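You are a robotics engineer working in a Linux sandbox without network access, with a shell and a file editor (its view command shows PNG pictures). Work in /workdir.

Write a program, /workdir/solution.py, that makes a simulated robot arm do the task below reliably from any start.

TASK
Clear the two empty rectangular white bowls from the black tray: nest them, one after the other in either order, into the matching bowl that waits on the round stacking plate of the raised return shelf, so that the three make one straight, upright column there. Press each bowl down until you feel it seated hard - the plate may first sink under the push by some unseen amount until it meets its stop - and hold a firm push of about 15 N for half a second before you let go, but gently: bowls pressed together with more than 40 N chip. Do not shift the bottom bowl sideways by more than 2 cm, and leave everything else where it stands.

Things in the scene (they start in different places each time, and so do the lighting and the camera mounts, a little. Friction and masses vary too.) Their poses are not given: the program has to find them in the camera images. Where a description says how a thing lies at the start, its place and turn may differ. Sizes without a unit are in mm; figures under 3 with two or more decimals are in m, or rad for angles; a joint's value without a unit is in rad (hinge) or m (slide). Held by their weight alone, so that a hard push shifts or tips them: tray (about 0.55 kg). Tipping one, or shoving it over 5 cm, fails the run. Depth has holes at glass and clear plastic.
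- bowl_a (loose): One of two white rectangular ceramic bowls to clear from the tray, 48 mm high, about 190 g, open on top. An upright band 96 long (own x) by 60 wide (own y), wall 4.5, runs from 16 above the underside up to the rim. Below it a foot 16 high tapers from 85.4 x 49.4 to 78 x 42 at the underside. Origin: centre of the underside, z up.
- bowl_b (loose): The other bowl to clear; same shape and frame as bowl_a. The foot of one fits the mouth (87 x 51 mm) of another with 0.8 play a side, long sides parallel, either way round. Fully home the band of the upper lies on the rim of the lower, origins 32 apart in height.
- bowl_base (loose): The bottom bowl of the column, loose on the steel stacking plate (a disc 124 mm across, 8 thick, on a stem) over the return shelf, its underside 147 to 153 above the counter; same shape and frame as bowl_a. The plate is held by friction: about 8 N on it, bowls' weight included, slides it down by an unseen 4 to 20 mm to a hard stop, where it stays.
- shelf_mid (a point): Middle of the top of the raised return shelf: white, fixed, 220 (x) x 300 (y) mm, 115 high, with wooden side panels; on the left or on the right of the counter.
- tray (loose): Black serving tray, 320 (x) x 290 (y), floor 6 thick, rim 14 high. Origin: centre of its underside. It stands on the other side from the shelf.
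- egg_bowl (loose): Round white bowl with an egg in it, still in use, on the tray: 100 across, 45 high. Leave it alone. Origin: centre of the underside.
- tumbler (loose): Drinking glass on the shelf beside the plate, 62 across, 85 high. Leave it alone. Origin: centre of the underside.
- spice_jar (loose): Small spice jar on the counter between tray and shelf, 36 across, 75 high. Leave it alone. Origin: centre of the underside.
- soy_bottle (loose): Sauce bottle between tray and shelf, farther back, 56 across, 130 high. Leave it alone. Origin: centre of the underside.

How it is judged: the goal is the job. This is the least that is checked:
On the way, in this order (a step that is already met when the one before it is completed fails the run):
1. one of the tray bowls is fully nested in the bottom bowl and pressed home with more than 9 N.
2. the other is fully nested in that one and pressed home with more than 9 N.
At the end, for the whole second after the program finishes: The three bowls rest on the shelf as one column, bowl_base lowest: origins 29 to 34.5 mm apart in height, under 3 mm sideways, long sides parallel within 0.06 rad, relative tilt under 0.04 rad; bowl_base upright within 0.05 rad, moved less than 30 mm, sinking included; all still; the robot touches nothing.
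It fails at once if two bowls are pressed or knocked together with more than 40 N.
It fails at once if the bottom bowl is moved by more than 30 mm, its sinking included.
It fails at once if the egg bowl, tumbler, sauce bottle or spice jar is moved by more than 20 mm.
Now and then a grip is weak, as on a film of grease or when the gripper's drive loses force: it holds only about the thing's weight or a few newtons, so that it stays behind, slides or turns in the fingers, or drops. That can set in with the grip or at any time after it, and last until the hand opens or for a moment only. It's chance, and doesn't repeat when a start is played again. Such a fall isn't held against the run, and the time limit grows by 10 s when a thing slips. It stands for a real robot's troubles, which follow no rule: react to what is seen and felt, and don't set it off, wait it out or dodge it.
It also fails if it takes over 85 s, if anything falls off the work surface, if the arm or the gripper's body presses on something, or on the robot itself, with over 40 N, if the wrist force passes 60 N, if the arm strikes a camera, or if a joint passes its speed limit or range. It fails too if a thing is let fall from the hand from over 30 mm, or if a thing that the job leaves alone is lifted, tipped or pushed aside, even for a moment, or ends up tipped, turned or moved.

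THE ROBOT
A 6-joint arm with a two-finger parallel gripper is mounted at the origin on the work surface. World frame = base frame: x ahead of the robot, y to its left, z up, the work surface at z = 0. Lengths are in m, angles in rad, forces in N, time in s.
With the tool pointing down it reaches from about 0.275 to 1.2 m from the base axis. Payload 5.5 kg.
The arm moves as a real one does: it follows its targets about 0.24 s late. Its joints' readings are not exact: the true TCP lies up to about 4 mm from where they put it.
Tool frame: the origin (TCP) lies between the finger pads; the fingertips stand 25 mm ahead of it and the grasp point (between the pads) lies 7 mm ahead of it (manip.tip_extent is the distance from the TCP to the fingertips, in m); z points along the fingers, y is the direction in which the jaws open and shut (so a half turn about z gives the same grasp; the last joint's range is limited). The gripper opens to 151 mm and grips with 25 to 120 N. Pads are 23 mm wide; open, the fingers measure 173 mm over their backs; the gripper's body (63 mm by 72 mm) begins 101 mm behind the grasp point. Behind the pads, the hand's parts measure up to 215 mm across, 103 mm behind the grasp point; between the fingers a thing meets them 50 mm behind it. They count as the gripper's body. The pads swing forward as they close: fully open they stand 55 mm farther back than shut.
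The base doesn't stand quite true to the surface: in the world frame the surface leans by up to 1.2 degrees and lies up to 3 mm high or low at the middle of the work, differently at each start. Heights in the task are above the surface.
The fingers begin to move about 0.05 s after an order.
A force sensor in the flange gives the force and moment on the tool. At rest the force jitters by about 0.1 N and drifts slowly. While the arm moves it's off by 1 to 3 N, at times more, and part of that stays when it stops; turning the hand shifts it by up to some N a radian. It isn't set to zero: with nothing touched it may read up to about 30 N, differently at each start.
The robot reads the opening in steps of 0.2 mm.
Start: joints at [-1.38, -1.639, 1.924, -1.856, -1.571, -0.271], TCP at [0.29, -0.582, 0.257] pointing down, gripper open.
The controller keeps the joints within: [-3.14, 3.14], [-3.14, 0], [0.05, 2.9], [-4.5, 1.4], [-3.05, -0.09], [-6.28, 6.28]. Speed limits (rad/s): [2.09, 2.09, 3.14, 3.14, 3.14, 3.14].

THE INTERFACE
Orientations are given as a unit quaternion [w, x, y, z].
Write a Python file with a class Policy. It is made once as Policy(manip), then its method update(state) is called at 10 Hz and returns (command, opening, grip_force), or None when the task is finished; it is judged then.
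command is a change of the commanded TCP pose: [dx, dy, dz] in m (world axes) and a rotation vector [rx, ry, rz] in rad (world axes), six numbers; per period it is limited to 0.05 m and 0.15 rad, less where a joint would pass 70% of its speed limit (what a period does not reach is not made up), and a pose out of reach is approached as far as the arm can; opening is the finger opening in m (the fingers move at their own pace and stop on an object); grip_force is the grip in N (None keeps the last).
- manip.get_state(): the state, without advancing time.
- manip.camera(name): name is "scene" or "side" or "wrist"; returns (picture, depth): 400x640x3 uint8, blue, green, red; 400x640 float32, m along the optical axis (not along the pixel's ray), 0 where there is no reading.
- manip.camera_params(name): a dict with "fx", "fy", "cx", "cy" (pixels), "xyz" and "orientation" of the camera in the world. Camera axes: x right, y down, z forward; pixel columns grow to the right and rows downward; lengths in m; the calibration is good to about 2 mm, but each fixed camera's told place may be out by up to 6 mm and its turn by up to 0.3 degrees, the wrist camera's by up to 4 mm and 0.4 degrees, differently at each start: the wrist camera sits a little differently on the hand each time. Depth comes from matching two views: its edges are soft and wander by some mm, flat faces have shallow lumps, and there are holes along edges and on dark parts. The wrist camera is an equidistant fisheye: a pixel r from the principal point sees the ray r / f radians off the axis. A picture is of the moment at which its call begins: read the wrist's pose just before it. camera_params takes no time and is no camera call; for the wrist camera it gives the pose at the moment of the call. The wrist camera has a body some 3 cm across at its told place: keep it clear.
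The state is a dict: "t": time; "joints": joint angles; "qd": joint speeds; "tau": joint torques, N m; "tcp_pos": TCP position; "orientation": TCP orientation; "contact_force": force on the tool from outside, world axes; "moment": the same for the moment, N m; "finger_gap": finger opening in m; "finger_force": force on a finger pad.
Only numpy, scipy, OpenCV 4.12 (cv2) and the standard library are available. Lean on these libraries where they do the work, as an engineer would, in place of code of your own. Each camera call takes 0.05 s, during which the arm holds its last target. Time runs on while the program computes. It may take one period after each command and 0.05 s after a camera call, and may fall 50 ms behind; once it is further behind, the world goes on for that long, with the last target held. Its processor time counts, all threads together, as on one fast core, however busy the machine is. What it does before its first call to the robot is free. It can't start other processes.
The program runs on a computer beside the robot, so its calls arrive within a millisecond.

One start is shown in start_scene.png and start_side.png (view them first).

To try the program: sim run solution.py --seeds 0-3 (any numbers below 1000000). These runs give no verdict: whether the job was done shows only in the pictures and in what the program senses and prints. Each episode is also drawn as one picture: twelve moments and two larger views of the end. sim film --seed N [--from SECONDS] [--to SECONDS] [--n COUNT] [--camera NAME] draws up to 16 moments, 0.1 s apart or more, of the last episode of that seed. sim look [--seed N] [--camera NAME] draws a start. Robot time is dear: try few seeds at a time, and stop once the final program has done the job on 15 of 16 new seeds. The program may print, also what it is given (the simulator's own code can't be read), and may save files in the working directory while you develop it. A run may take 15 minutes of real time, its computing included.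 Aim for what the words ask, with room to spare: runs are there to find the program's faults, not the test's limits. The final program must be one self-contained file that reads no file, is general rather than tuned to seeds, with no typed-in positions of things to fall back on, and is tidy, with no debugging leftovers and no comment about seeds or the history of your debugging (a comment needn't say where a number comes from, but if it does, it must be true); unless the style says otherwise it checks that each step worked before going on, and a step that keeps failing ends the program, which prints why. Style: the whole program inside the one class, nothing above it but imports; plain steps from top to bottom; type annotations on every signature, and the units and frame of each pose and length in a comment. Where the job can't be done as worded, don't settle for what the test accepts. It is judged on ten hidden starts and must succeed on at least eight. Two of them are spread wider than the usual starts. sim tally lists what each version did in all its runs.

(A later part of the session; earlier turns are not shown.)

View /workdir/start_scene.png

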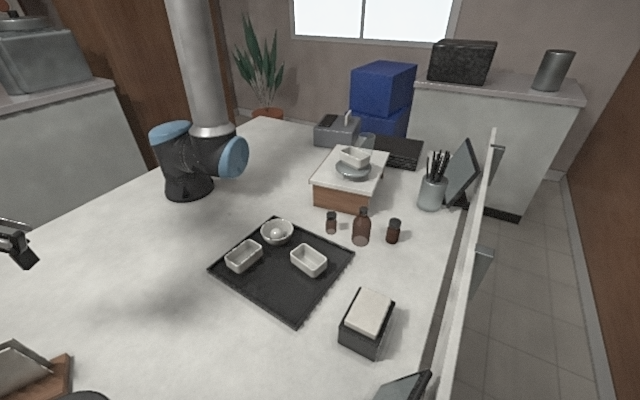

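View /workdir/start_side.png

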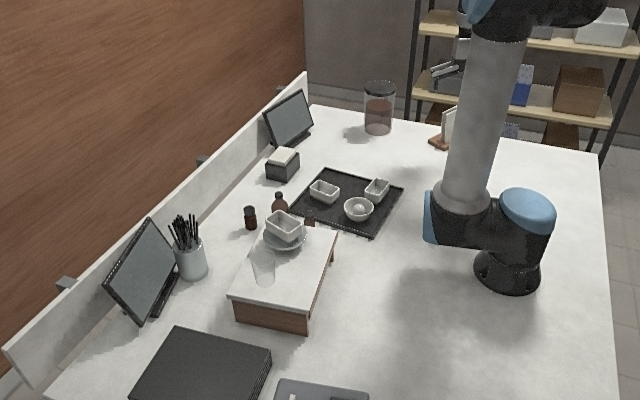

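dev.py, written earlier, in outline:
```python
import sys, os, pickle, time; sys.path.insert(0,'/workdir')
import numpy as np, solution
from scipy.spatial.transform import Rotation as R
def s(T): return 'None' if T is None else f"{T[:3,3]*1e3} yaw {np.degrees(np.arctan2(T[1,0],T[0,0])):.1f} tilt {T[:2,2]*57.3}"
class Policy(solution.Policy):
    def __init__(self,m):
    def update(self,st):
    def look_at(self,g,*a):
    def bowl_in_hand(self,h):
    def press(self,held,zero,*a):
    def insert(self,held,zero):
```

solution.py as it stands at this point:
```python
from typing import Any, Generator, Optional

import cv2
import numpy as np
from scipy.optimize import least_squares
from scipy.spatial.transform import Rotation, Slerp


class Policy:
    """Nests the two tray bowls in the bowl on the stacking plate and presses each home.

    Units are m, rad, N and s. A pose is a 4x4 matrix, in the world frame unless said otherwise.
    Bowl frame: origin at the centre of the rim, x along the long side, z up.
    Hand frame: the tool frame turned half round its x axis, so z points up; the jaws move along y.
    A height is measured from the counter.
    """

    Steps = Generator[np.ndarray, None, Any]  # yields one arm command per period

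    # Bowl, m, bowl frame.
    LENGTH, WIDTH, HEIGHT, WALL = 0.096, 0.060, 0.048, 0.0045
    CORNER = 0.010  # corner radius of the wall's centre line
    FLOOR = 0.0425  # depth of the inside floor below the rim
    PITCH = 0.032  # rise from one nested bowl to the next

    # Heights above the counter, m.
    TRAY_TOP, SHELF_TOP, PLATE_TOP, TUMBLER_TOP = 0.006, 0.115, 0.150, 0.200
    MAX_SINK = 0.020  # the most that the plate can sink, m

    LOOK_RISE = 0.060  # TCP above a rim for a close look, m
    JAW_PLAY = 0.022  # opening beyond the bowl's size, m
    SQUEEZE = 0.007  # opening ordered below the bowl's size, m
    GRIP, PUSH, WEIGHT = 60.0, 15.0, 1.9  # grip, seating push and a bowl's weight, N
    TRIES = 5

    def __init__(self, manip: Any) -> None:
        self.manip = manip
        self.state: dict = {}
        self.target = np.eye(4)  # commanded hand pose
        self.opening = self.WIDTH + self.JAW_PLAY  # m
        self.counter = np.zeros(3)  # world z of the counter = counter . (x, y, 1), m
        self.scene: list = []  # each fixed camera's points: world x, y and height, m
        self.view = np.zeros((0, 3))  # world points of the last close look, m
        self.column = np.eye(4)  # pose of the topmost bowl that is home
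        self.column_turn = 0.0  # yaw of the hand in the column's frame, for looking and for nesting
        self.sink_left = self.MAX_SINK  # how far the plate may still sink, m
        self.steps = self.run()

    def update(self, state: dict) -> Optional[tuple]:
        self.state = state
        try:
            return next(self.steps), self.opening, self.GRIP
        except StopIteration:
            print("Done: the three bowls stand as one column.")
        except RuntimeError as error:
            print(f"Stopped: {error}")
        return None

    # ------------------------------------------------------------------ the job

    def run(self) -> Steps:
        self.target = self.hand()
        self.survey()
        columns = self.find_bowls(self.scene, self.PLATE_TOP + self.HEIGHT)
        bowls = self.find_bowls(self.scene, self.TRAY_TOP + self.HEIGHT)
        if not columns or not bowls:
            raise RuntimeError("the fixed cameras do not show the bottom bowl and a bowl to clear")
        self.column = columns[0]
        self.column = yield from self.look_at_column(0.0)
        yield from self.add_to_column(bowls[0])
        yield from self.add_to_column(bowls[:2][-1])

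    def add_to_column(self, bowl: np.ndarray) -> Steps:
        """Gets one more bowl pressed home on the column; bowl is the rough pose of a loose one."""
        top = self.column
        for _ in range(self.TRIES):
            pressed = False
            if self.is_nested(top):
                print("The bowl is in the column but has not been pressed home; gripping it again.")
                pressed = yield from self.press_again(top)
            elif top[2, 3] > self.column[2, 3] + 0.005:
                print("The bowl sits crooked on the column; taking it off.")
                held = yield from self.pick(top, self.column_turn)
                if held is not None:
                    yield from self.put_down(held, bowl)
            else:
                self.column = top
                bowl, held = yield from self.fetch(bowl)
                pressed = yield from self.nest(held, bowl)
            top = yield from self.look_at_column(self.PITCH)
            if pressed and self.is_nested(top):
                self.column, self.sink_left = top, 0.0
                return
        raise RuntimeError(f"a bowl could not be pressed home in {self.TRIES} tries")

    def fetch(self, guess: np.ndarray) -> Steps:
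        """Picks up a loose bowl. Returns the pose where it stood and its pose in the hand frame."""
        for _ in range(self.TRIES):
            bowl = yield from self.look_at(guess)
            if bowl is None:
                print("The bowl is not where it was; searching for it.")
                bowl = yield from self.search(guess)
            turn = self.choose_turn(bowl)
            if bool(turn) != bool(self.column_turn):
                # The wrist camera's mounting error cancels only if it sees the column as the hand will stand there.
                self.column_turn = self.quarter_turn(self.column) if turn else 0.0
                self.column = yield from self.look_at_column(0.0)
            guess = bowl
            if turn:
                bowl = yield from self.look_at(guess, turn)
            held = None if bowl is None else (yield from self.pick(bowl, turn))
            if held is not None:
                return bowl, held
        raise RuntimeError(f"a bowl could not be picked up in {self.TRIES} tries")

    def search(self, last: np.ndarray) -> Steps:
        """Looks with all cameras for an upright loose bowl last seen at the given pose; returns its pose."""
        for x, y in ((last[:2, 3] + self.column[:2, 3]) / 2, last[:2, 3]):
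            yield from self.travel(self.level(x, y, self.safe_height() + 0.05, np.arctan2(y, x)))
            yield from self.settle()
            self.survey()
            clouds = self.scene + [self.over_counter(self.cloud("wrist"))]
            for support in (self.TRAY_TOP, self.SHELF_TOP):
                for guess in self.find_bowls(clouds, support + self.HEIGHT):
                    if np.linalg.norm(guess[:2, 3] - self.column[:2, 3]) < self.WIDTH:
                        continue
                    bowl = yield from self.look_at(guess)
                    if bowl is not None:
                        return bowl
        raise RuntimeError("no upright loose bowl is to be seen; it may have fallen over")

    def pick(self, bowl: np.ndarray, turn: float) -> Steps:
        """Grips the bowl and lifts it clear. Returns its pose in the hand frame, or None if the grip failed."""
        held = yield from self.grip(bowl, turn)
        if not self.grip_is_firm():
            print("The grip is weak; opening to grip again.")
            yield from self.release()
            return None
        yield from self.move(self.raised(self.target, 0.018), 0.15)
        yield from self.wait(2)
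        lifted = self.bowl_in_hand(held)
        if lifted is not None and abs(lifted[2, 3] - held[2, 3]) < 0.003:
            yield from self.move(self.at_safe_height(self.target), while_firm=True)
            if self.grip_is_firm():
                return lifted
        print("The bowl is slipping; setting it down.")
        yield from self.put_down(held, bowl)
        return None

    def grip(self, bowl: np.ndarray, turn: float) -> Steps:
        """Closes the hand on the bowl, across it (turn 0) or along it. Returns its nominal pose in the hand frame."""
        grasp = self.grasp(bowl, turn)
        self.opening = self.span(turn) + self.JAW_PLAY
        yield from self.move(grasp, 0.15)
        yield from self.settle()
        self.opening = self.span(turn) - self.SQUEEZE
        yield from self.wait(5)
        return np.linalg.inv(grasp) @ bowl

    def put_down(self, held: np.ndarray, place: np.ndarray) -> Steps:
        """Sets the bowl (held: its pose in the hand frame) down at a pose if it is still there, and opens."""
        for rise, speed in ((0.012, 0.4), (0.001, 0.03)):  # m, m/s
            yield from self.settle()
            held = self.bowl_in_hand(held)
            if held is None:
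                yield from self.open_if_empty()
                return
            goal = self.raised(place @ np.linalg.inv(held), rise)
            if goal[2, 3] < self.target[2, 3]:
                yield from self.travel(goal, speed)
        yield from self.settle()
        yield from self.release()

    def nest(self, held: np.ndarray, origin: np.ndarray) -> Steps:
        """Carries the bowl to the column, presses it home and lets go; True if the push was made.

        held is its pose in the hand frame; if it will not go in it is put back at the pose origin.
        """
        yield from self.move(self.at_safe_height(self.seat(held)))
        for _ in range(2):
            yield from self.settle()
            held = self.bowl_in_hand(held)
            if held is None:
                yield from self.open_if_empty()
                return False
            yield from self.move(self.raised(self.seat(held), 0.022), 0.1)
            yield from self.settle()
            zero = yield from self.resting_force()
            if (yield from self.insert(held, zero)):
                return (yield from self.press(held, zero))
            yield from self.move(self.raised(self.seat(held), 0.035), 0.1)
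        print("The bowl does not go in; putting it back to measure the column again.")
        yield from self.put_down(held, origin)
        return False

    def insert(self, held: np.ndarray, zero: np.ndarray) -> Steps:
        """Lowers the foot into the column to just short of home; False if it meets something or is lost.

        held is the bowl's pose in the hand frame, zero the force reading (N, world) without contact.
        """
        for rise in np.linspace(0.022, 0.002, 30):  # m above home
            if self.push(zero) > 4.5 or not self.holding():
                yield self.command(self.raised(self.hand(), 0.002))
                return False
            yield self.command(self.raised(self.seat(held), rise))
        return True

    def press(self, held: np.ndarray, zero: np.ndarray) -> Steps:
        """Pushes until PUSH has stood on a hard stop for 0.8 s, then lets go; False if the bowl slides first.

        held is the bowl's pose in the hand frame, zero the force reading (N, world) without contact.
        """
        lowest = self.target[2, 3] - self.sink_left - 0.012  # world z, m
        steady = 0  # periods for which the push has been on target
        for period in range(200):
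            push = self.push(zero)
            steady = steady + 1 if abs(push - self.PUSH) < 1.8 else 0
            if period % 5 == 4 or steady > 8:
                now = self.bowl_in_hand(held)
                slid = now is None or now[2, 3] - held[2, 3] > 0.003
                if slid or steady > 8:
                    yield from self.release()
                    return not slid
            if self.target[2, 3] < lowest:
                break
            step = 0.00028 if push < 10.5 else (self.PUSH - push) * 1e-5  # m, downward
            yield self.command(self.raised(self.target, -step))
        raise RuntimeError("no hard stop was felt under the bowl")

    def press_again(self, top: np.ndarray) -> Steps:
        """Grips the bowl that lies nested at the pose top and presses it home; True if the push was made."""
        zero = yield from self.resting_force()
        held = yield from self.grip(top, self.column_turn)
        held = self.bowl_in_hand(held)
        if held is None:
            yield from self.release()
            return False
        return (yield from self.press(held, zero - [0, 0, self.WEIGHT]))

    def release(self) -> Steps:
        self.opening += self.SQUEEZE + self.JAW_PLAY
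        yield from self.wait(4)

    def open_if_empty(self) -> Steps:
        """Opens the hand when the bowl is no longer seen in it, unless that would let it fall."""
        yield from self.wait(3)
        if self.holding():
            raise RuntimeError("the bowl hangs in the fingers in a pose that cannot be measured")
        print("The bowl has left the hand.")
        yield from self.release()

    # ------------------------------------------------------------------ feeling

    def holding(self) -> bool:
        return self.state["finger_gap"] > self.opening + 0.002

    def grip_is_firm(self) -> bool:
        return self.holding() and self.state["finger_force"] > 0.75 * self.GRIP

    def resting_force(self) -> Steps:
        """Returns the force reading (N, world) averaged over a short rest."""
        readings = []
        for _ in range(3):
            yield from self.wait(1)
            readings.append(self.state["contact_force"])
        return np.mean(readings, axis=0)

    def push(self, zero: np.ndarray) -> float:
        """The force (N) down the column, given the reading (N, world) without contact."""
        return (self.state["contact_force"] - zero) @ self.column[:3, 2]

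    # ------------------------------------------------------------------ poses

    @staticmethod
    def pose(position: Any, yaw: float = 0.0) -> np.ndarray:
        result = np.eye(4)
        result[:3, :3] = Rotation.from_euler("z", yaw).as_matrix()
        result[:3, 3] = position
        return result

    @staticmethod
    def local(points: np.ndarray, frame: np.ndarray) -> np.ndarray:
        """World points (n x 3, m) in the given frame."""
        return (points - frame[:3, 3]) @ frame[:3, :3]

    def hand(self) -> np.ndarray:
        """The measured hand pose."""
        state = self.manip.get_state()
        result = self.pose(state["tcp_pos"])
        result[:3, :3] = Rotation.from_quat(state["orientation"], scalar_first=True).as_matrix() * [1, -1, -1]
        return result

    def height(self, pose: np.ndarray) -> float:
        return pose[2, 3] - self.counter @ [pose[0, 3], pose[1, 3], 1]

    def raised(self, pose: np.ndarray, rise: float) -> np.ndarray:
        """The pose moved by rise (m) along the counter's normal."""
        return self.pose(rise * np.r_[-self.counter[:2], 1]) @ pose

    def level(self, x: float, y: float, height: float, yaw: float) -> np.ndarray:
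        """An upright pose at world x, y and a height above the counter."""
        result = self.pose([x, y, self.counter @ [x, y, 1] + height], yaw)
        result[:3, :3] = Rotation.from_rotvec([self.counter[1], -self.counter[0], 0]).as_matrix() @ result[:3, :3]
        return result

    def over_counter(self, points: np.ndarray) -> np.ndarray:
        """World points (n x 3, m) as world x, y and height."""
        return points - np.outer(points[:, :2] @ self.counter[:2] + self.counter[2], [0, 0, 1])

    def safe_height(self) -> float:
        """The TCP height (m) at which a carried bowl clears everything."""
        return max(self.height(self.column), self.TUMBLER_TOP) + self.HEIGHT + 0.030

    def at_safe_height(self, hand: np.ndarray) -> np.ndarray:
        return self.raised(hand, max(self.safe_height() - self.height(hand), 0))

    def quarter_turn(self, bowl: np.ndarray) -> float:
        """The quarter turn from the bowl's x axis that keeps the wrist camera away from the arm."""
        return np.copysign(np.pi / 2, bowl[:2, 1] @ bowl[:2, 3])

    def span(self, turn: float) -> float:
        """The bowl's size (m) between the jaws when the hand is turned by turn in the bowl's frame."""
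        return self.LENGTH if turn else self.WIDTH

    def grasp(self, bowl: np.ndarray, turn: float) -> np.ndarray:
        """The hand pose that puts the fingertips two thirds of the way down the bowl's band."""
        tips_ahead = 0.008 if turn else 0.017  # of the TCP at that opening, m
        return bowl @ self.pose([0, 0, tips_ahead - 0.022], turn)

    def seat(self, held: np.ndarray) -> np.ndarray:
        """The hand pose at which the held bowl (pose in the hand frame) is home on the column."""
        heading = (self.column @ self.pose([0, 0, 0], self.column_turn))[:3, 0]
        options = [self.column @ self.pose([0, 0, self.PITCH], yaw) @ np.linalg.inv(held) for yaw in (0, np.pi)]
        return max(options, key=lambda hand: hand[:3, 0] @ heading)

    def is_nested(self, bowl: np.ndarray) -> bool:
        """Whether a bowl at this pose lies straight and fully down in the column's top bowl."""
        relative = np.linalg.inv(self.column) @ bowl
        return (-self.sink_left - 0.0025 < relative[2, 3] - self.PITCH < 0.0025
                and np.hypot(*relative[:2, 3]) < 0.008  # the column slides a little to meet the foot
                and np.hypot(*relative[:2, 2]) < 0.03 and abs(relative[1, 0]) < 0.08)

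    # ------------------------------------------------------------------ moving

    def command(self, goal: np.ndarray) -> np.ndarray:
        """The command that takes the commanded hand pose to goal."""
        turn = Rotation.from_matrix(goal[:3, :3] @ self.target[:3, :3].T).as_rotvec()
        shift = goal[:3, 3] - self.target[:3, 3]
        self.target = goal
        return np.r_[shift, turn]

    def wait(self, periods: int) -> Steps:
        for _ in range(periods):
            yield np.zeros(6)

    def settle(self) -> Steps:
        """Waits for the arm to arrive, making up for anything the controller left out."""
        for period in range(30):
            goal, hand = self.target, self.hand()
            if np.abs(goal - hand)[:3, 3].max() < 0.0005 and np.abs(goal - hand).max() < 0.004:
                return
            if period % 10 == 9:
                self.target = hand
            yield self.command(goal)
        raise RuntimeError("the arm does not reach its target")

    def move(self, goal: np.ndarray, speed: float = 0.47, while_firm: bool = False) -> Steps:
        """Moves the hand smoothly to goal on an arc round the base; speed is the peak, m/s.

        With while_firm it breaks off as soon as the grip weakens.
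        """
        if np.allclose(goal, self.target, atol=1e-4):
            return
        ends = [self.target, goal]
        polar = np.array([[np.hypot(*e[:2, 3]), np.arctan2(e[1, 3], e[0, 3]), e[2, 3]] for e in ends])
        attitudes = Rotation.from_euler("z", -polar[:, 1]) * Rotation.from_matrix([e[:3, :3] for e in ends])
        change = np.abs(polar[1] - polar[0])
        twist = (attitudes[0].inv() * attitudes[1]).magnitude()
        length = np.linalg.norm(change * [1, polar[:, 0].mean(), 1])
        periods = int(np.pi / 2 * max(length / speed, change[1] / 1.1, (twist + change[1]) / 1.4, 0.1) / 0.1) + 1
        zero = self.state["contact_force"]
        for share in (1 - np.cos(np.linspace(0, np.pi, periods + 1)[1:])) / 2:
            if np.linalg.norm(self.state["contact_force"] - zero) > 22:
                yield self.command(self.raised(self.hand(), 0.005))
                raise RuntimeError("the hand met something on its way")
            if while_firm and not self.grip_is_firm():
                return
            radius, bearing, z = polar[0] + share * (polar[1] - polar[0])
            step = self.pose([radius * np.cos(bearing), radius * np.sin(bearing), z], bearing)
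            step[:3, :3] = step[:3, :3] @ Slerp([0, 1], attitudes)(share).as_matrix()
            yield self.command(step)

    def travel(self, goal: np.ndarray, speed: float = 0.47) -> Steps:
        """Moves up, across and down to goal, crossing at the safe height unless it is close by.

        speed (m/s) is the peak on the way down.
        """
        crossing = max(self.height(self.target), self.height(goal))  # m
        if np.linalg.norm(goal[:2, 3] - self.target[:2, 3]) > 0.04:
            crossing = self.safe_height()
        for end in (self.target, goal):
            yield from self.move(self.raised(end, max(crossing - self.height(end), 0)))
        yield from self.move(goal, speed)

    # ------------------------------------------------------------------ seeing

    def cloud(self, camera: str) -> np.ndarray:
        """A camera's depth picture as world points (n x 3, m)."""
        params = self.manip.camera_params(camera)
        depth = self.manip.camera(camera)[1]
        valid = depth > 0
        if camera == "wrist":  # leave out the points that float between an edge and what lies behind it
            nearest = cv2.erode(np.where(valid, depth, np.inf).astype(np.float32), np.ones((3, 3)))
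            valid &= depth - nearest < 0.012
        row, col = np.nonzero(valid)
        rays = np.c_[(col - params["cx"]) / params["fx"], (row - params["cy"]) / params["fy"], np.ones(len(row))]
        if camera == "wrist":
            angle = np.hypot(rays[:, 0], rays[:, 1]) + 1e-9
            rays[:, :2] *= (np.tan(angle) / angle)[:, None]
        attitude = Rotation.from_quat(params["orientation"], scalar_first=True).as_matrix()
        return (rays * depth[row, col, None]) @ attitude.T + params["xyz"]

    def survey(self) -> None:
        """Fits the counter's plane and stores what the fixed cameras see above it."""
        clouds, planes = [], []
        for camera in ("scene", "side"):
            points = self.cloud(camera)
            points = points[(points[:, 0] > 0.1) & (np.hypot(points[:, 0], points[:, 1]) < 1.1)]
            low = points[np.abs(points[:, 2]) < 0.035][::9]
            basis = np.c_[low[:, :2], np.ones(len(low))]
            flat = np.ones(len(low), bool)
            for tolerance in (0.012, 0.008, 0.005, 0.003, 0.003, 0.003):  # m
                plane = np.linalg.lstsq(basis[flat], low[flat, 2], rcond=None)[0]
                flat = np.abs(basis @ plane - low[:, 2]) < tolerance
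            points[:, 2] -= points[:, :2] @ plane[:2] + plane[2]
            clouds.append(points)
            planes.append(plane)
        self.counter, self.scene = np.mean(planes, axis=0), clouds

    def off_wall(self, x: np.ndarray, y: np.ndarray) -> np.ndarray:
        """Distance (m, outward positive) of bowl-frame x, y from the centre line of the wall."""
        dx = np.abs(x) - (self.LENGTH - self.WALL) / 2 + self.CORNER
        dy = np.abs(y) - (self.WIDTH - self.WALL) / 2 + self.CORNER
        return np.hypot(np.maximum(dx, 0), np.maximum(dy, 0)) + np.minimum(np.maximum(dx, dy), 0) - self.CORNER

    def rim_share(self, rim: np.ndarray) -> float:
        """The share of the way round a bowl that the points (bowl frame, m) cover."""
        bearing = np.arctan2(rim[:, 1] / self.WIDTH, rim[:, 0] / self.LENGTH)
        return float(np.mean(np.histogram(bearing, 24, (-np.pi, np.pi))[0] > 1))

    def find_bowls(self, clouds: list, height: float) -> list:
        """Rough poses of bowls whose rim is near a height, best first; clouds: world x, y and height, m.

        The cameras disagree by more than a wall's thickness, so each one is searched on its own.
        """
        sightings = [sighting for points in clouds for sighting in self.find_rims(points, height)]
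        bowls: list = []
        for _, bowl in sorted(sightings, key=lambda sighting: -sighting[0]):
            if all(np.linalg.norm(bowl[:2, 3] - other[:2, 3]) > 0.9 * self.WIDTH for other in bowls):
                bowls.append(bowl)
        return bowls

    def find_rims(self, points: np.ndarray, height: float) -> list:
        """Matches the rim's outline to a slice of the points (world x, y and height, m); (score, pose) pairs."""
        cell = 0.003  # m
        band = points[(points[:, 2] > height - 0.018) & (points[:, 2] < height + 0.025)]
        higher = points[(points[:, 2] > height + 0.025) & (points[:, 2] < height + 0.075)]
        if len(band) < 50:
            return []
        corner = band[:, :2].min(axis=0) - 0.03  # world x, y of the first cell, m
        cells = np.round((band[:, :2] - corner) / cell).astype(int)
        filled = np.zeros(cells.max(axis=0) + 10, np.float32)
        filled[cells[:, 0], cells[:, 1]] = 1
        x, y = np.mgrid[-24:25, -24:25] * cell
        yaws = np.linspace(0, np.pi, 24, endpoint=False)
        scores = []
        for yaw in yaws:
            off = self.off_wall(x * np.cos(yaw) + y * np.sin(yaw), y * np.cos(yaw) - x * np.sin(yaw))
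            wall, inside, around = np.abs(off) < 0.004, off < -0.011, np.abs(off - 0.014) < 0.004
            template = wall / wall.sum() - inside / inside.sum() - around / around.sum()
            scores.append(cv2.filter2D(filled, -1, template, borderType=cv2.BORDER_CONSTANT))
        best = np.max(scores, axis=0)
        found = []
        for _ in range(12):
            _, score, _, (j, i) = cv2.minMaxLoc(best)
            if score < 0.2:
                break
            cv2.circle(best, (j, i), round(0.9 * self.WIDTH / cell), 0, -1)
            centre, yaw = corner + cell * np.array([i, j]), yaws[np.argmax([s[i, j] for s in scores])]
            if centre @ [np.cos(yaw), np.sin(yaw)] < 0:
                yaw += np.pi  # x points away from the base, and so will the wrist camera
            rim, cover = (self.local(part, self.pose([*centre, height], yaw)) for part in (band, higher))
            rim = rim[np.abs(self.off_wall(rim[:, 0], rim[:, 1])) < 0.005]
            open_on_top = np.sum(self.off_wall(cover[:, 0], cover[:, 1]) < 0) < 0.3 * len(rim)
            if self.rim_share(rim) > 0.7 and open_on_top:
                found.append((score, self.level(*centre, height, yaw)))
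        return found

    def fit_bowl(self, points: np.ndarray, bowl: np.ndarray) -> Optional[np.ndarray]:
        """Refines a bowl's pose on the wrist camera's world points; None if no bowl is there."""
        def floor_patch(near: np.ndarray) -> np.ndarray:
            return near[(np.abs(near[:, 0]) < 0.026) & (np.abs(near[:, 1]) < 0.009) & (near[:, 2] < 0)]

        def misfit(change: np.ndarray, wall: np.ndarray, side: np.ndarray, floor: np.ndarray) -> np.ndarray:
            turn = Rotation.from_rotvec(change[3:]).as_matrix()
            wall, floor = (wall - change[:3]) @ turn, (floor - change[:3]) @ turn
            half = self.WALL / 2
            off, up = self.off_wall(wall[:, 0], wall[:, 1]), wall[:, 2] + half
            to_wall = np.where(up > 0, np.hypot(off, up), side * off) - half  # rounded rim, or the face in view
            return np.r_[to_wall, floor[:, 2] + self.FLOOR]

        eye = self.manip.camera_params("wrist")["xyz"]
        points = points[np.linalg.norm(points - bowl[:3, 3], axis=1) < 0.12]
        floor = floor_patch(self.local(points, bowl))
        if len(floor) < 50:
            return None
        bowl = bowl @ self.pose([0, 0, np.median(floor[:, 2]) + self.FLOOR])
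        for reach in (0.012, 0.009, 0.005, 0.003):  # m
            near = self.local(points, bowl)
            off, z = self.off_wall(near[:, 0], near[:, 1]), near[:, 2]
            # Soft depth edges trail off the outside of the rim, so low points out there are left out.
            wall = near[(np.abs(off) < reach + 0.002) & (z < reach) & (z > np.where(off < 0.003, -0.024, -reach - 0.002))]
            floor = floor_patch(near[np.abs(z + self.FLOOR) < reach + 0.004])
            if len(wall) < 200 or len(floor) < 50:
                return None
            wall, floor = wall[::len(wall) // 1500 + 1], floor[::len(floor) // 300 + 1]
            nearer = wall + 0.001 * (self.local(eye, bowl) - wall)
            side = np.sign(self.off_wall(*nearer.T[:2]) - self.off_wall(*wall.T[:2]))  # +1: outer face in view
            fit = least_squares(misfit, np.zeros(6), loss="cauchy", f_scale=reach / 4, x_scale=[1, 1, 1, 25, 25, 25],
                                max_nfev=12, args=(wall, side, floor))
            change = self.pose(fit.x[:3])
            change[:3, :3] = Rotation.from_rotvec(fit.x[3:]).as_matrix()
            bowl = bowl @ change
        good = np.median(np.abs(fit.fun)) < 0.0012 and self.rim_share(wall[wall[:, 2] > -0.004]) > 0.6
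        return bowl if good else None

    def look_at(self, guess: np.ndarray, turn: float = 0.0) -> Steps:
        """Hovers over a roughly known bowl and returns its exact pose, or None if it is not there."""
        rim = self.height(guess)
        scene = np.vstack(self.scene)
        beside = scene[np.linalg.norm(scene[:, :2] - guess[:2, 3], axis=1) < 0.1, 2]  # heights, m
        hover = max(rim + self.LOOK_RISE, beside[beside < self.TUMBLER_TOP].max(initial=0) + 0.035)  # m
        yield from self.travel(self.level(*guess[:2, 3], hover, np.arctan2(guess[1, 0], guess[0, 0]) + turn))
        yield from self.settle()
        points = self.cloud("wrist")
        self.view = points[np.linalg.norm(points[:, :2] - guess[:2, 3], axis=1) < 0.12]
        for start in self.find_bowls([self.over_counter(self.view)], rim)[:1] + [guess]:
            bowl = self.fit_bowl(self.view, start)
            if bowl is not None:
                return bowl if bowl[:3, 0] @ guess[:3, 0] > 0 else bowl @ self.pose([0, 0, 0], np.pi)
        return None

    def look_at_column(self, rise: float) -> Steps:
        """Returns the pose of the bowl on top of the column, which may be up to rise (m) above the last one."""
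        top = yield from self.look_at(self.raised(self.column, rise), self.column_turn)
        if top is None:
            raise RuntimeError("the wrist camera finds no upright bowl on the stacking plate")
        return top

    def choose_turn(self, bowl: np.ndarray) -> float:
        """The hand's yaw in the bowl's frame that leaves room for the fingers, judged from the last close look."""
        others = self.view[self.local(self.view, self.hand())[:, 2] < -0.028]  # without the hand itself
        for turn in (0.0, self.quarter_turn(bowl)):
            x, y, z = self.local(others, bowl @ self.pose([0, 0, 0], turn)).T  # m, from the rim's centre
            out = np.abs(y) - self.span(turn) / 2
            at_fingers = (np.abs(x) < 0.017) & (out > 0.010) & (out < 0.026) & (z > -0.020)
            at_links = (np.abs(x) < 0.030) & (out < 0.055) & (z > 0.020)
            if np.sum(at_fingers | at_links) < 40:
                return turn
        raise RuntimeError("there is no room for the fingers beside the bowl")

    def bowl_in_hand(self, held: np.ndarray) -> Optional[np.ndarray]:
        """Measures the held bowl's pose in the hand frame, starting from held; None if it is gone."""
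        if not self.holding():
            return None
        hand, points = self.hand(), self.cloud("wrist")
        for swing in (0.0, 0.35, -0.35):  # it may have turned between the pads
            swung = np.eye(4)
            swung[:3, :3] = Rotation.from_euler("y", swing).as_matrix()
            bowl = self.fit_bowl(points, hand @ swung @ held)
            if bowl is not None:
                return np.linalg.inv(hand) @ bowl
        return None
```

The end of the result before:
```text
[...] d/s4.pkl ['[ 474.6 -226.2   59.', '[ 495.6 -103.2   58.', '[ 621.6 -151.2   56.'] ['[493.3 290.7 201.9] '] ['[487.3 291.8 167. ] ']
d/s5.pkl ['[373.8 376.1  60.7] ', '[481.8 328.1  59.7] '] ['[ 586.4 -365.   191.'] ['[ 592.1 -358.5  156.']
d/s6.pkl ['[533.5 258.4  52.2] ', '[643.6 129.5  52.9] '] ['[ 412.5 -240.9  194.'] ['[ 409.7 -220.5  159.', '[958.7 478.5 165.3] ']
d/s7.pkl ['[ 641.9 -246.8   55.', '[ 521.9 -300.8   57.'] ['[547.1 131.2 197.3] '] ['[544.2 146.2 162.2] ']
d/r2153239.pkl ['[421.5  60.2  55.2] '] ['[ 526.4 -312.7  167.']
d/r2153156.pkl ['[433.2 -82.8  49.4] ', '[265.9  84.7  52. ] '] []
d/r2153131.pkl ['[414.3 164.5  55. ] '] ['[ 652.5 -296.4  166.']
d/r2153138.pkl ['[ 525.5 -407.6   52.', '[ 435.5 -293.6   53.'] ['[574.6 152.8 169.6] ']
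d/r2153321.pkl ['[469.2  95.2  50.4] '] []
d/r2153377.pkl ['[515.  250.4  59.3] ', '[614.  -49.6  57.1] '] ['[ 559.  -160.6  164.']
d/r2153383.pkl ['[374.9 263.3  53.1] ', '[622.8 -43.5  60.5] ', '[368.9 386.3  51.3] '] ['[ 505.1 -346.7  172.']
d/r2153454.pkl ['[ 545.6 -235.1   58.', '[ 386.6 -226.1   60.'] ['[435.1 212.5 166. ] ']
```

```bash
cd /workdir; cat > edit.py <<'E'
s=open('solution.py').read()
def rep(a,b):
    global s
    assert s.count(a)==1,a; s=s.replace(a,b)
rep("np.hypot(points[:, 0], points[:, 1]) < 1.1)]","np.hypot(points[:, 0], points[:, 1]) < 1.0)]  # work area, m")
rep('''            if pressed and self.is_nested(top):
''','''            if pressed and self.is_nested(top):
                x, y, z = 1000 * self.local(top[:3, 3], self.column)
                print(f"Bowl home: the column's top rose {z:.1f} mm and moved {np.hypot(x, y):.1f} mm sideways.")
''')
rep('''                if slid or steady > 8:
''','''                if slid or steady > 8:
                    print("The bowl slid in the fingers." if slid else f"Held {push:.1f} N on the hard stop.")
''')
open('solution.py','w').write(s)
E
python3 edit.py; cat > egg.py <<'E'
import sys; sys.path.insert(0,'/workdir')
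import dev, numpy as np
class Policy(dev.Policy):
    def run(self):
        self.target=self.hand();self.survey()
        self.column=self.find_bowls(self.scene,.198)[0]
        b=self.find_bowls(self.scene,.054);print([dev.s(x) for x in b])
        if len(b)>2: yield from self.look_at(b[2])
E
sim run egg.py --seeds 104-105 | grep -v drawn; cat solution.py; awk 'length>120' solution.py
```

```text
seed 104: ran (6.13 s, 0.73 s of it while the program computed)
  peaks (forces smoothed over 0.04 s; joint_speed as a share of its limit): {'wrist_N': 2.33, 'joint_speed': 0.29}
  printed:
    ['[ 456.5 -134.3   54.6] yaw -97.5 tilt [ 0.7 -0.4]', '[600.5 -80.3  53.3] yaw 22.5 tilt [ 0.7 -0.4]', '[ 486.5 -257.3   53.3] yaw -112.5 tilt [ 0.7 -0.4]']
    4.5 look None | d None
    Done: the three bowls stand as one column.
    d/r2164500.pkl
seed 105: ran (5.99 s, 0.69 s of it while the program computed)
  peaks (forces smoothed over 0.04 s; joint_speed as a share of its limit): {'wrist_N': 2.34, 'joint_speed': 0.26}
  printed:
    ['[ 458.7 -268.7   63.6] yaw -7.5 tilt [0.6 0.1]', '[ 410.7 -166.7   63.8] yaw 7.5 tilt [0.6 0.1]', '[ 539.7 -160.7   62.4] yaw 52.5 tilt [0.6 0.1]']
    4.4 look None | d None
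    Done: the three bowls stand as one column.
    d/r2164513.pkl
2 run
from typing import Any, Generator, Optional

import cv2
import numpy as np
from scipy.optimize import least_squares
from scipy.spatial.transform import Rotation, Slerp


class Policy:
    """Nests the two tray bowls in the bowl on the stacking plate and presses each home.

    Units are m, rad, N and s. A pose is a 4x4 matrix, in the world frame unless said otherwise.
    Bowl frame: origin at the centre of the rim, x along the long side, z up.
    Hand frame: the tool frame turned half round its x axis, so z points up; the jaws move along y.
    A height is measured from the counter.
    """

    Steps = Generator[np.ndarray, None, Any]  # yields one arm command per period

    # Bowl, m, bowl frame.
    LENGTH, WIDTH, HEIGHT, WALL = 0.096, 0.060, 0.048, 0.0045
    CORNER = 0.010  # corner radius of the wall's centre line
    FLOOR = 0.0425  # depth of the inside floor below the rim
    PITCH = 0.032  # rise from one nested bowl to the next

    # Heights above the counter, m.
    TRAY_TOP, SHELF_TOP, PLATE_TOP, TUMBLER_TOP = 0.006, 0.115, 0.150, 0.200
    MAX_SINK = 0.020  # the most that the plate can sink, m

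    LOOK_RISE = 0.060  # TCP above a rim for a close look, m
    JAW_PLAY = 0.022  # opening beyond the bowl's size, m
    SQUEEZE = 0.007  # opening ordered below the bowl's size, m
    GRIP, PUSH, WEIGHT = 60.0, 15.0, 1.9  # grip, seating push and a bowl's weight, N
    TRIES = 5

    def __init__(self, manip: Any) -> None:
        self.manip = manip
        self.state: dict = {}
        self.target = np.eye(4)  # commanded hand pose
        self.opening = self.WIDTH + self.JAW_PLAY  # m
        self.counter = np.zeros(3)  # world z of the counter = counter . (x, y, 1), m
        self.scene: list = []  # each fixed camera's points: world x, y and height, m
        self.view = np.zeros((0, 3))  # world points of the last close look, m
        self.column = np.eye(4)  # pose of the topmost bowl that is home
        self.column_turn = 0.0  # yaw of the hand in the column's frame, for looking and for nesting
        self.sink_left = self.MAX_SINK  # how far the plate may still sink, m
        self.steps = self.run()

    def update(self, state: dict) -> Optional[tuple]:
        self.state = state
        try:
            return next(self.steps), self.opening, self.GRIP
        except StopIteration:
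            print("Done: the three bowls stand as one column.")
        except RuntimeError as error:
            print(f"Stopped: {error}")
        return None

    # ------------------------------------------------------------------ the job

    def run(self) -> Steps:
        self.target = self.hand()
        self.survey()
        columns = self.find_bowls(self.scene, self.PLATE_TOP + self.HEIGHT)
        bowls = self.find_bowls(self.scene, self.TRAY_TOP + self.HEIGHT)
        if not columns or not bowls:
            raise RuntimeError("the fixed cameras do not show the bottom bowl and a bowl to clear")
        self.column = columns[0]
        self.column = yield from self.look_at_column(0.0)
        yield from self.add_to_column(bowls[0])
        yield from self.add_to_column(bowls[:2][-1])

    def add_to_column(self, bowl: np.ndarray) -> Steps:
        """Gets one more bowl pressed home on the column; bowl is the rough pose of a loose one."""
        top = self.column
        for _ in range(self.TRIES):
            pressed = False
            if self.is_nested(top):
                print("The bowl is in the column but has not been pressed home; gripping it again.")
                pressed = yield from self.press_again(top)
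            elif top[2, 3] > self.column[2, 3] + 0.005:
                print("The bowl sits crooked on the column; taking it off.")
                held = yield from self.pick(top, self.column_turn)
                if held is not None:
                    yield from self.put_down(held, bowl)
            else:
                self.column = top
                bowl, held = yield from self.fetch(bowl)
                pressed = yield from self.nest(held, bowl)
            top = yield from self.look_at_column(self.PITCH)
            if pressed and self.is_nested(top):
                x, y, z = 1000 * self.local(top[:3, 3], self.column)
                print(f"Bowl home: the column's top rose {z:.1f} mm and moved {np.hypot(x, y):.1f} mm sideways.")
                self.column, self.sink_left = top, 0.0
                return
        raise RuntimeError(f"a bowl could not be pressed home in {self.TRIES} tries")

    def fetch(self, guess: np.ndarray) -> Steps:
        """Picks up a loose bowl. Returns the pose where it stood and its pose in the hand frame."""
        for _ in range(self.TRIES):
            bowl = yield from self.look_at(guess)
            if bowl is None:
                print("The bowl is not where it was; searching for it.")
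                bowl = yield from self.search(guess)
            turn = self.choose_turn(bowl)
            if bool(turn) != bool(self.column_turn):
                # The wrist camera's mounting error cancels only if it sees the column as the hand will stand there.
                self.column_turn = self.quarter_turn(self.column) if turn else 0.0
                self.column = yield from self.look_at_column(0.0)
            guess = bowl
            if turn:
                bowl = yield from self.look_at(guess, turn)
            held = None if bowl is None else (yield from self.pick(bowl, turn))
            if held is not None:
                return bowl, held
        raise RuntimeError(f"a bowl could not be picked up in {self.TRIES} tries")

    def search(self, last: np.ndarray) -> Steps:
        """Looks with all cameras for an upright loose bowl last seen at the given pose; returns its pose."""
        for x, y in ((last[:2, 3] + self.column[:2, 3]) / 2, last[:2, 3]):
            yield from self.travel(self.level(x, y, self.safe_height() + 0.05, np.arctan2(y, x)))
            yield from self.settle()
            self.survey()
            clouds = self.scene + [self.over_counter(self.cloud("wrist"))]
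            for support in (self.TRAY_TOP, self.SHELF_TOP):
                for guess in self.find_bowls(clouds, support + self.HEIGHT):
                    if np.linalg.norm(guess[:2, 3] - self.column[:2, 3]) < self.WIDTH:
                        continue
                    bowl = yield from self.look_at(guess)
                    if bowl is not None:
                        return bowl
        raise RuntimeError("no upright loose bowl is to be seen; it may have fallen over")

    def pick(self, bowl: np.ndarray, turn: float) -> Steps:
        """Grips the bowl and lifts it clear. Returns its pose in the hand frame, or None if the grip failed."""
        held = yield from self.grip(bowl, turn)
        if not self.grip_is_firm():
            print("The grip is weak; opening to grip again.")
            yield from self.release()
            return None
        yield from self.move(self.raised(self.target, 0.018), 0.15)
        yield from self.wait(2)
        lifted = self.bowl_in_hand(held)
        if lifted is not None and abs(lifted[2, 3] - held[2, 3]) < 0.003:
            yield from self.move(self.at_safe_height(self.target), while_firm=True)
            if self.grip_is_firm():
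                return lifted
        print("The bowl is slipping; setting it down.")
        yield from self.put_down(held, bowl)
        return None

    def grip(self, bowl: np.ndarray, turn: float) -> Steps:
        """Closes the hand on the bowl, across it (turn 0) or along it. Returns its nominal pose in the hand frame."""
        grasp = self.grasp(bowl, turn)
        self.opening = self.span(turn) + self.JAW_PLAY
        yield from self.move(grasp, 0.15)
        yield from self.settle()
        self.opening = self.span(turn) - self.SQUEEZE
        yield from self.wait(5)
        return np.linalg.inv(grasp) @ bowl

    def put_down(self, held: np.ndarray, place: np.ndarray) -> Steps:
        """Sets the bowl (held: its pose in the hand frame) down at a pose if it is still there, and opens."""
        for rise, speed in ((0.012, 0.4), (0.001, 0.03)):  # m, m/s
            yield from self.settle()
            held = self.bowl_in_hand(held)
            if held is None:
                yield from self.open_if_empty()
                return
            goal = self.raised(place @ np.linalg.inv(held), rise)
            if goal[2, 3] < self.target[2, 3]:
                yield from self.travel(goal, speed)
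        yield from self.settle()
        yield from self.release()

    def nest(self, held: np.ndarray, origin: np.ndarray) -> Steps:
        """Carries the bowl to the column, presses it home and lets go; True if the push was made.

        held is its pose in the hand frame; if it will not go in it is put back at the pose origin.
        """
        yield from self.move(self.at_safe_height(self.seat(held)))
        for _ in range(2):
            yield from self.settle()
            held = self.bowl_in_hand(held)
            if held is None:
                yield from self.open_if_empty()
                return False
            yield from self.move(self.raised(self.seat(held), 0.022), 0.1)
            yield from self.settle()
            zero = yield from self.resting_force()
            if (yield from self.insert(held, zero)):
                return (yield from self.press(held, zero))
            yield from self.move(self.raised(self.seat(held), 0.035), 0.1)
        print("The bowl does not go in; putting it back to measure the column again.")
        yield from self.put_down(held, origin)
        return False

    def insert(self, held: np.ndarray, zero: np.ndarray) -> Steps:
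        """Lowers the foot into the column to just short of home; False if it meets something or is lost.

        held is the bowl's pose in the hand frame, zero the force reading (N, world) without contact.
        """
        for rise in np.linspace(0.022, 0.002, 30):  # m above home
            if self.push(zero) > 4.5 or not self.holding():
                yield self.command(self.raised(self.hand(), 0.002))
                return False
            yield self.command(self.raised(self.seat(held), rise))
        return True

    def press(self, held: np.ndarray, zero: np.ndarray) -> Steps:
        """Pushes until PUSH has stood on a hard stop for 0.8 s, then lets go; False if the bowl slides first.

        held is the bowl's pose in the hand frame, zero the force reading (N, world) without contact.
        """
        lowest = self.target[2, 3] - self.sink_left - 0.012  # world z, m
        steady = 0  # periods for which the push has been on target
        for period in range(200):
            push = self.push(zero)
            steady = steady + 1 if abs(push - self.PUSH) < 1.8 else 0
            if period % 5 == 4 or steady > 8:
                now = self.bowl_in_hand(held)
                slid = now is None or now[2, 3] - held[2, 3] > 0.003
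                if slid or steady > 8:
                    print("The bowl slid in the fingers." if slid else f"Held {push:.1f} N on the hard stop.")
                    yield from self.release()
                    return not slid
            if self.target[2, 3] < lowest:
                break
            step = 0.00028 if push < 10.5 else (self.PUSH - push) * 1e-5  # m, downward
            yield self.command(self.raised(self.target, -step))
        raise RuntimeError("no hard stop was felt under the bowl")

    def press_again(self, top: np.ndarray) -> Steps:
        """Grips the bowl that lies nested at the pose top and presses it home; True if the push was made."""
        zero = yield from self.resting_force()
        held = yield from self.grip(top, self.column_turn)
        held = self.bowl_in_hand(held)
        if held is None:
            yield from self.release()
            return False
        return (yield from self.press(held, zero - [0, 0, self.WEIGHT]))

    def release(self) -> Steps:
        self.opening += self.SQUEEZE + self.JAW_PLAY
        yield from self.wait(4)

    def open_if_empty(self) -> Steps:
        """Opens the hand when the bowl is no longer seen in it, unless that would let it fall."""
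        yield from self.wait(3)
        if self.holding():
            raise RuntimeError("the bowl hangs in the fingers in a pose that cannot be measured")
        print("The bowl has left the hand.")
        yield from self.release()

    # ------------------------------------------------------------------ feeling

    def holding(self) -> bool:
        return self.state["finger_gap"] > self.opening + 0.002

    def grip_is_firm(self) -> bool:
        return self.holding() and self.state["finger_force"] > 0.75 * self.GRIP

    def resting_force(self) -> Steps:
        """Returns the force reading (N, world) averaged over a short rest."""
        readings = []
        for _ in range(3):
            yield from self.wait(1)
            readings.append(self.state["contact_force"])
        return np.mean(readings, axis=0)

    def push(self, zero: np.ndarray) -> float:
        """The force (N) down the column, given the reading (N, world) without contact."""
        return (self.state["contact_force"] - zero) @ self.column[:3, 2]

    # ------------------------------------------------------------------ poses

    @staticmethod
    def pose(position: Any, yaw: float = 0.0) -> np.ndarray:
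        result = np.eye(4)
        result[:3, :3] = Rotation.from_euler("z", yaw).as_matrix()
        result[:3, 3] = position
        return result

    @staticmethod
    def local(points: np.ndarray, frame: np.ndarray) -> np.ndarray:
        """World points (n x 3, m) in the given frame."""
        return (points - frame[:3, 3]) @ frame[:3, :3]

    def hand(self) -> np.ndarray:
        """The measured hand pose."""
        state = self.manip.get_state()
        result = self.pose(state["tcp_pos"])
        result[:3, :3] = Rotation.from_quat(state["orientation"], scalar_first=True).as_matrix() * [1, -1, -1]
        return result

    def height(self, pose: np.ndarray) -> float:
        return pose[2, 3] - self.counter @ [pose[0, 3], pose[1, 3], 1]
< truncated lines 313-349 >
...nd pose at which the held bowl (pose in the hand frame) is home on the column."""
        heading = (self.column @ self.pose([0, 0, 0], self.column_turn))[:3, 0]
        options = [self.column @ self.pose([0, 0, self.PITCH], yaw) @ np.linalg.inv(held) for yaw in (0, np.pi)]
        return max(options, key=lambda hand: hand[:3, 0] @ heading)

    def is_nested(self, bowl: np.ndarray) -> bool:
        """Whether a bowl at this pose lies straight and fully down in the column's top bowl."""
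        relative = np.linalg.inv(self.column) @ bowl
        return (-self.sink_left - 0.0025 < relative[2, 3] - self.PITCH < 0.0025
                and np.hypot(*relative[:2, 3]) < 0.008  # the column slides a little to meet the foot
                and np.hypot(*relative[:2, 2]) < 0.03 and abs(relative[1, 0]) < 0.08)

    # ------------------------------------------------------------------ moving

    def command(self, goal: np.ndarray) -> np.ndarray:
        """The command that takes the commanded hand pose to goal."""
        turn = Rotation.from_matrix(goal[:3, :3] @ self.target[:3, :3].T).as_rotvec()
        shift = goal[:3, 3] - self.target[:3, 3]
        self.target = goal
        return np.r_[shift, turn]

    def wait(self, periods: int) -> Steps:
        for _ in range(periods):
            yield np.zeros(6)

    def settle(self) -> Steps:
        """Waits for the arm to arrive, making up for anything the controller left out."""
        for period in range(30):
            goal, hand = self.target, self.hand()
            if np.abs(goal - hand)[:3, 3].max() < 0.0005 and np.abs(goal - hand).max() < 0.004:
                return
            if period % 10 == 9:
                self.target = hand
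            yield self.command(goal)
        raise RuntimeError("the arm does not reach its target")

    def move(self, goal: np.ndarray, speed: float = 0.47, while_firm: bool = False) -> Steps:
        """Moves the hand smoothly to goal on an arc round the base; speed is the peak, m/s.

        With while_firm it breaks off as soon as the grip weakens.
        """
        if np.allclose(goal, self.target, atol=1e-4):
            return
        ends = [self.target, goal]
        polar = np.array([[np.hypot(*e[:2, 3]), np.arctan2(e[1, 3], e[0, 3]), e[2, 3]] for e in ends])
        attitudes = Rotation.from_euler("z", -polar[:, 1]) * Rotation.from_matrix([e[:3, :3] for e in ends])
        change = np.abs(polar[1] - polar[0])
        twist = (attitudes[0].inv() * attitudes[1]).magnitude()
        length = np.linalg.norm(change * [1, polar[:, 0].mean(), 1])
        periods = int(np.pi / 2 * max(length / speed, change[1] / 1.1, (twist + change[1]) / 1.4, 0.1) / 0.1) + 1
        zero = self.state["contact_force"]
        for share in (1 - np.cos(np.linspace(0, np.pi, periods + 1)[1:])) / 2:
            if np.linalg.norm(self.state["contact_force"] - zero) > 22:
                yield self.command(self.raised(self.hand(), 0.005))
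                raise RuntimeError("the hand met something on its way")
            if while_firm and not self.grip_is_firm():
                return
            radius, bearing, z = polar[0] + share * (polar[1] - polar[0])
            step = self.pose([radius * np.cos(bearing), radius * np.sin(bearing), z], bearing)
            step[:3, :3] = step[:3, :3] @ Slerp([0, 1], attitudes)(share).as_matrix()
            yield self.command(step)

    def travel(self, goal: np.ndarray, speed: float = 0.47) -> Steps:
        """Moves up, across and down to goal, crossing at the safe height unless it is close by.

        speed (m/s) is the peak on the way down.
        """
        crossing = max(self.height(self.target), self.height(goal))  # m
        if np.linalg.norm(goal[:2, 3] - self.target[:2, 3]) > 0.04:
            crossing = self.safe_height()
        for end in (self.target, goal):
            yield from self.move(self.raised(end, max(crossing - self.height(end), 0)))
        yield from self.move(goal, speed)

    # ------------------------------------------------------------------ seeing

    def cloud(self, camera: str) -> np.ndarray:
        """A camera's depth picture as world points (n x 3, m)."""
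        params = self.manip.camera_params(camera)
        depth = self.manip.camera(camera)[1]
        valid = depth > 0
        if camera == "wrist":  # leave out the points that float between an edge and what lies behind it
            nearest = cv2.erode(np.where(valid, depth, np.inf).astype(np.float32), np.ones((3, 3)))
            valid &= depth - nearest < 0.012
        row, col = np.nonzero(valid)
        rays = np.c_[(col - params["cx"]) / params["fx"], (row - params["cy"]) / params["fy"], np.ones(len(row))]
        if camera == "wrist":
            angle = np.hypot(rays[:, 0], rays[:, 1]) + 1e-9
            rays[:, :2] *= (np.tan(angle) / angle)[:, None]
        attitude = Rotation.from_quat(params["orientation"], scalar_first=True).as_matrix()
        return (rays * depth[row, col, None]) @ attitude.T + params["xyz"]

    def survey(self) -> None:
        """Fits the counter's plane and stores what the fixed cameras see above it."""
        clouds, planes = [], []
        for camera in ("scene", "side"):
            points = self.cloud(camera)
            points = points[(points[:, 0] > 0.1) & (np.hypot(points[:, 0], points[:, 1]) < 1.0)]  # work area, m
            low = points[np.abs(points[:, 2]) < 0.035][::9]
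            basis = np.c_[low[:, :2], np.ones(len(low))]
            flat = np.ones(len(low), bool)
            for tolerance in (0.012, 0.008, 0.005, 0.003, 0.003, 0.003):  # m
                plane = np.linalg.lstsq(basis[flat], low[flat, 2], rcond=None)[0]
                flat = np.abs(basis @ plane - low[:, 2]) < tolerance
            points[:, 2] -= points[:, :2] @ plane[:2] + plane[2]
            clouds.append(points)
            planes.append(plane)
        self.counter, self.scene = np.mean(planes, axis=0), clouds

    def off_wall(self, x: np.ndarray, y: np.ndarray) -> np.ndarray:
        """Distance (m, outward positive) of bowl-frame x, y from the centre line of the wall."""
        dx = np.abs(x) - (self.LENGTH - self.WALL) / 2 + self.CORNER
        dy = np.abs(y) - (self.WIDTH - self.WALL) / 2 + self.CORNER
        return np.hypot(np.maximum(dx, 0), np.maximum(dy, 0)) + np.minimum(np.maximum(dx, dy), 0) - self.CORNER

    def rim_share(self, rim: np.ndarray) -> float:
        """The share of the way round a bowl that the points (bowl frame, m) cover."""
        bearing = np.arctan2(rim[:, 1] / self.WIDTH, rim[:, 0] / self.LENGTH)
        return float(np.mean(np.histogram(bearing, 24, (-np.pi, np.pi))[0] > 1))

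    def find_bowls(self, clouds: list, height: float) -> list:
        """Rough poses of bowls whose rim is near a height, best first; clouds: world x, y and height, m.

        The cameras disagree by more than a wall's thickness, so each one is searched on its own.
        """
        sightings = [sighting for points in clouds for sighting in self.find_rims(points, height)]
        bowls: list = []
        for _, bowl in sorted(sightings, key=lambda sighting: -sighting[0]):
            if all(np.linalg.norm(bowl[:2, 3] - other[:2, 3]) > 0.9 * self.WIDTH for other in bowls):
                bowls.append(bowl)
        return bowls

    def find_rims(self, points: np.ndarray, height: float) -> list:
        """Matches the rim's outline to a slice of the points (world x, y and height, m); (score, pose) pairs."""
        cell = 0.003  # m
        band = points[(points[:, 2] > height - 0.018) & (points[:, 2] < height + 0.025)]
        higher = points[(points[:, 2] > height + 0.025) & (points[:, 2] < height + 0.075)]
        if len(band) < 50:
            return []
        corner = band[:, :2].min(axis=0) - 0.03  # world x, y of the first cell, m
        cells = np.round((band[:, :2] - corner) / cell).astype(int)
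        filled = np.zeros(cells.max(axis=0) + 10, np.float32)
        filled[cells[:, 0], cells[:, 1]] = 1
        x, y = np.mgrid[-24:25, -24:25] * cell
        yaws = np.linspace(0, np.pi, 24, endpoint=False)
        scores = []
        for yaw in yaws:
            off = self.off_wall(x * np.cos(yaw) + y * np.sin(yaw), y * np.cos(yaw) - x * np.sin(yaw))
            wall, inside, around = np.abs(off) < 0.004, off < -0.011, np.abs(off - 0.014) < 0.004
            template = wall / wall.sum() - inside / inside.sum() - around / around.sum()
            scores.append(cv2.filter2D(filled, -1, template, borderType=cv2.BORDER_CONSTANT))
        best = np.max(scores, axis=0)
        found = []
        for _ in range(12):
            _, score, _, (j, i) = cv2.minMaxLoc(best)
            if score < 0.2:
                break
            cv2.circle(best, (j, i), round(0.9 * self.WIDTH / cell), 0, -1)
            centre, yaw = corner + cell * np.array([i, j]), yaws[np.argmax([s[i, j] for s in scores])]
            if centre @ [np.cos(yaw), np.sin(yaw)] < 0:
                yaw += np.pi  # x points away from the base, and so will the wrist camera
            rim, cover = (self.local(part, self.pose([*centre, height], yaw)) for part in (band, higher))
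            rim = rim[np.abs(self.off_wall(rim[:, 0], rim[:, 1])) < 0.005]
            open_on_top = np.sum(self.off_wall(cover[:, 0], cover[:, 1]) < 0) < 0.3 * len(rim)
            if self.rim_share(rim) > 0.7 and open_on_top:
                found.append((score, self.level(*centre, height, yaw)))
        return found

    def fit_bowl(self, points: np.ndarray, bowl: np.ndarray) -> Optional[np.ndarray]:
        """Refines a bowl's pose on the wrist camera's world points; None if no bowl is there."""
        def floor_patch(near: np.ndarray) -> np.ndarray:
            return near[(np.abs(near[:, 0]) < 0.026) & (np.abs(near[:, 1]) < 0.009) & (near[:, 2] < 0)]

        def misfit(change: np.ndarray, wall: np.ndarray, side: np.ndarray, floor: np.ndarray) -> np.ndarray:
            turn = Rotation.from_rotvec(change[3:]).as_matrix()
            wall, floor = (wall - change[:3]) @ turn, (floor - change[:3]) @ turn
            half = self.WALL / 2
            off, up = self.off_wall(wall[:, 0], wall[:, 1]), wall[:, 2] + half
            to_wall = np.where(up > 0, np.hypot(off, up), side * off) - half  # rounded rim, or the face in view
            return np.r_[to_wall, floor[:, 2] + self.FLOOR]

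        eye = self.manip.camera_params("wrist")["xyz"]
        points = points[np.linalg.norm(points - bowl[:3, 3], axis=1) < 0.12]
        floor = floor_patch(self.local(points, bowl))
        if len(floor) < 50:
            return None
        bowl = bowl @ self.pose([0, 0, np.median(floor[:, 2]) + self.FLOOR])
        for reach in (0.012, 0.009, 0.005, 0.003):  # m
            near = self.local(points, bowl)
            off, z = self.off_wall(near[:, 0], near[:, 1]), near[:, 2]
            # Soft depth edges trail off the outside of the rim, so low points out there are left out.
            wall = near[(np.abs(off) < reach + 0.002) & (z < reach) & (z > np.where(off < 0.003, -0.024, -reach - 0.002))]
            floor = floor_patch(near[np.abs(z + self.FLOOR) < reach + 0.004])
            if len(wall) < 200 or len(floor) < 50:
                return None
            wall, floor = wall[::len(wall) // 1500 + 1], floor[::len(floor) // 300 + 1]
            nearer = wall + 0.001 * (self.local(eye, bowl) - wall)
            side = np.sign(self.off_wall(*nearer.T[:2]) - self.off_wall(*wall.T[:2]))  # +1: outer face in view
            fit = least_squares(misfit, np.zeros(6), loss="cauchy", f_scale=reach / 4, x_scale=[1, 1, 1, 25, 25, 25],
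                                max_nfev=12, args=(wall, side, floor))
            change = self.pose(fit.x[:3])
            change[:3, :3] = Rotation.from_rotvec(fit.x[3:]).as_matrix()
            bowl = bowl @ change
        good = np.median(np.abs(fit.fun)) < 0.0012 and self.rim_share(wall[wall[:, 2] > -0.004]) > 0.6
        return bowl if good else None

    def look_at(self, guess: np.ndarray, turn: float = 0.0) -> Steps:
        """Hovers over a roughly known bowl and returns its exact pose, or None if it is not there."""
        rim = self.height(guess)
        scene = np.vstack(self.scene)
        beside = scene[np.linalg.norm(scene[:, :2] - guess[:2, 3], axis=1) < 0.1, 2]  # heights, m
        hover = max(rim + self.LOOK_RISE, beside[beside < self.TUMBLER_TOP].max(initial=0) + 0.035)  # m
        yield from self.travel(self.level(*guess[:2, 3], hover, np.arctan2(guess[1, 0], guess[0, 0]) + turn))
        yield from self.settle()
        points = self.cloud("wrist")
        self.view = points[np.linalg.norm(points[:, :2] - guess[:2, 3], axis=1) < 0.12]
        for start in self.find_bowls([self.over_counter(self.view)], rim)[:1] + [guess]:
            bowl = self.fit_bowl(self.view, start)
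            if bowl is not None:
                return bowl if bowl[:3, 0] @ guess[:3, 0] > 0 else bowl @ self.pose([0, 0, 0], np.pi)
        return None

    def look_at_column(self, rise: float) -> Steps:
        """Returns the pose of the bowl on top of the column, which may be up to rise (m) above the last one."""
        top = yield from self.look_at(self.raised(self.column, rise), self.column_turn)
        if top is None:
            raise RuntimeError("the wrist camera finds no upright bowl on the stacking plate")
        return top

    def choose_turn(self, bowl: np.ndarray) -> float:
        """The hand's yaw in the bowl's frame that leaves room for the fingers, judged from the last close look."""
        others = self.view[self.local(self.view, self.hand())[:, 2] < -0.028]  # without the hand itself
        for turn in (0.0, self.quarter_turn(bowl)):
            x, y, z = self.local(others, bowl @ self.pose([0, 0, 0], turn)).T  # m, from the rim's centre
            out = np.abs(y) - self.span(turn) / 2
            at_fingers = (np.abs(x) < 0.017) & (out > 0.010) & (out < 0.026) & (z > -0.020)
            at_links = (np.abs(x) < 0.030) & (out < 0.055) & (z > 0.020)
            if np.sum(at_fingers | at_links) < 40:
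                return turn
        raise RuntimeError("there is no room for the fingers beside the bowl")

    def bowl_in_hand(self, held: np.ndarray) -> Optional[np.ndarray]:
        """Measures the held bowl's pose in the hand frame, starting from held; None if it is gone."""
        if not self.holding():
            return None
        hand, points = self.hand(), self.cloud("wrist")
        for swing in (0.0, 0.35, -0.35):  # it may have turned between the pads
            swung = np.eye(4)
            swung[:3, :3] = Rotation.from_euler("y", swing).as_matrix()
            bowl = self.fit_bowl(points, hand @ swung @ held)
            if bowl is not None:
                return np.linalg.inv(hand) @ bowl
        return None
            wall = near[(np.abs(off) < reach + 0.002) & (z < reach) & (z > np.where(off < 0.003, -0.024, -reach - 0.002))]
```

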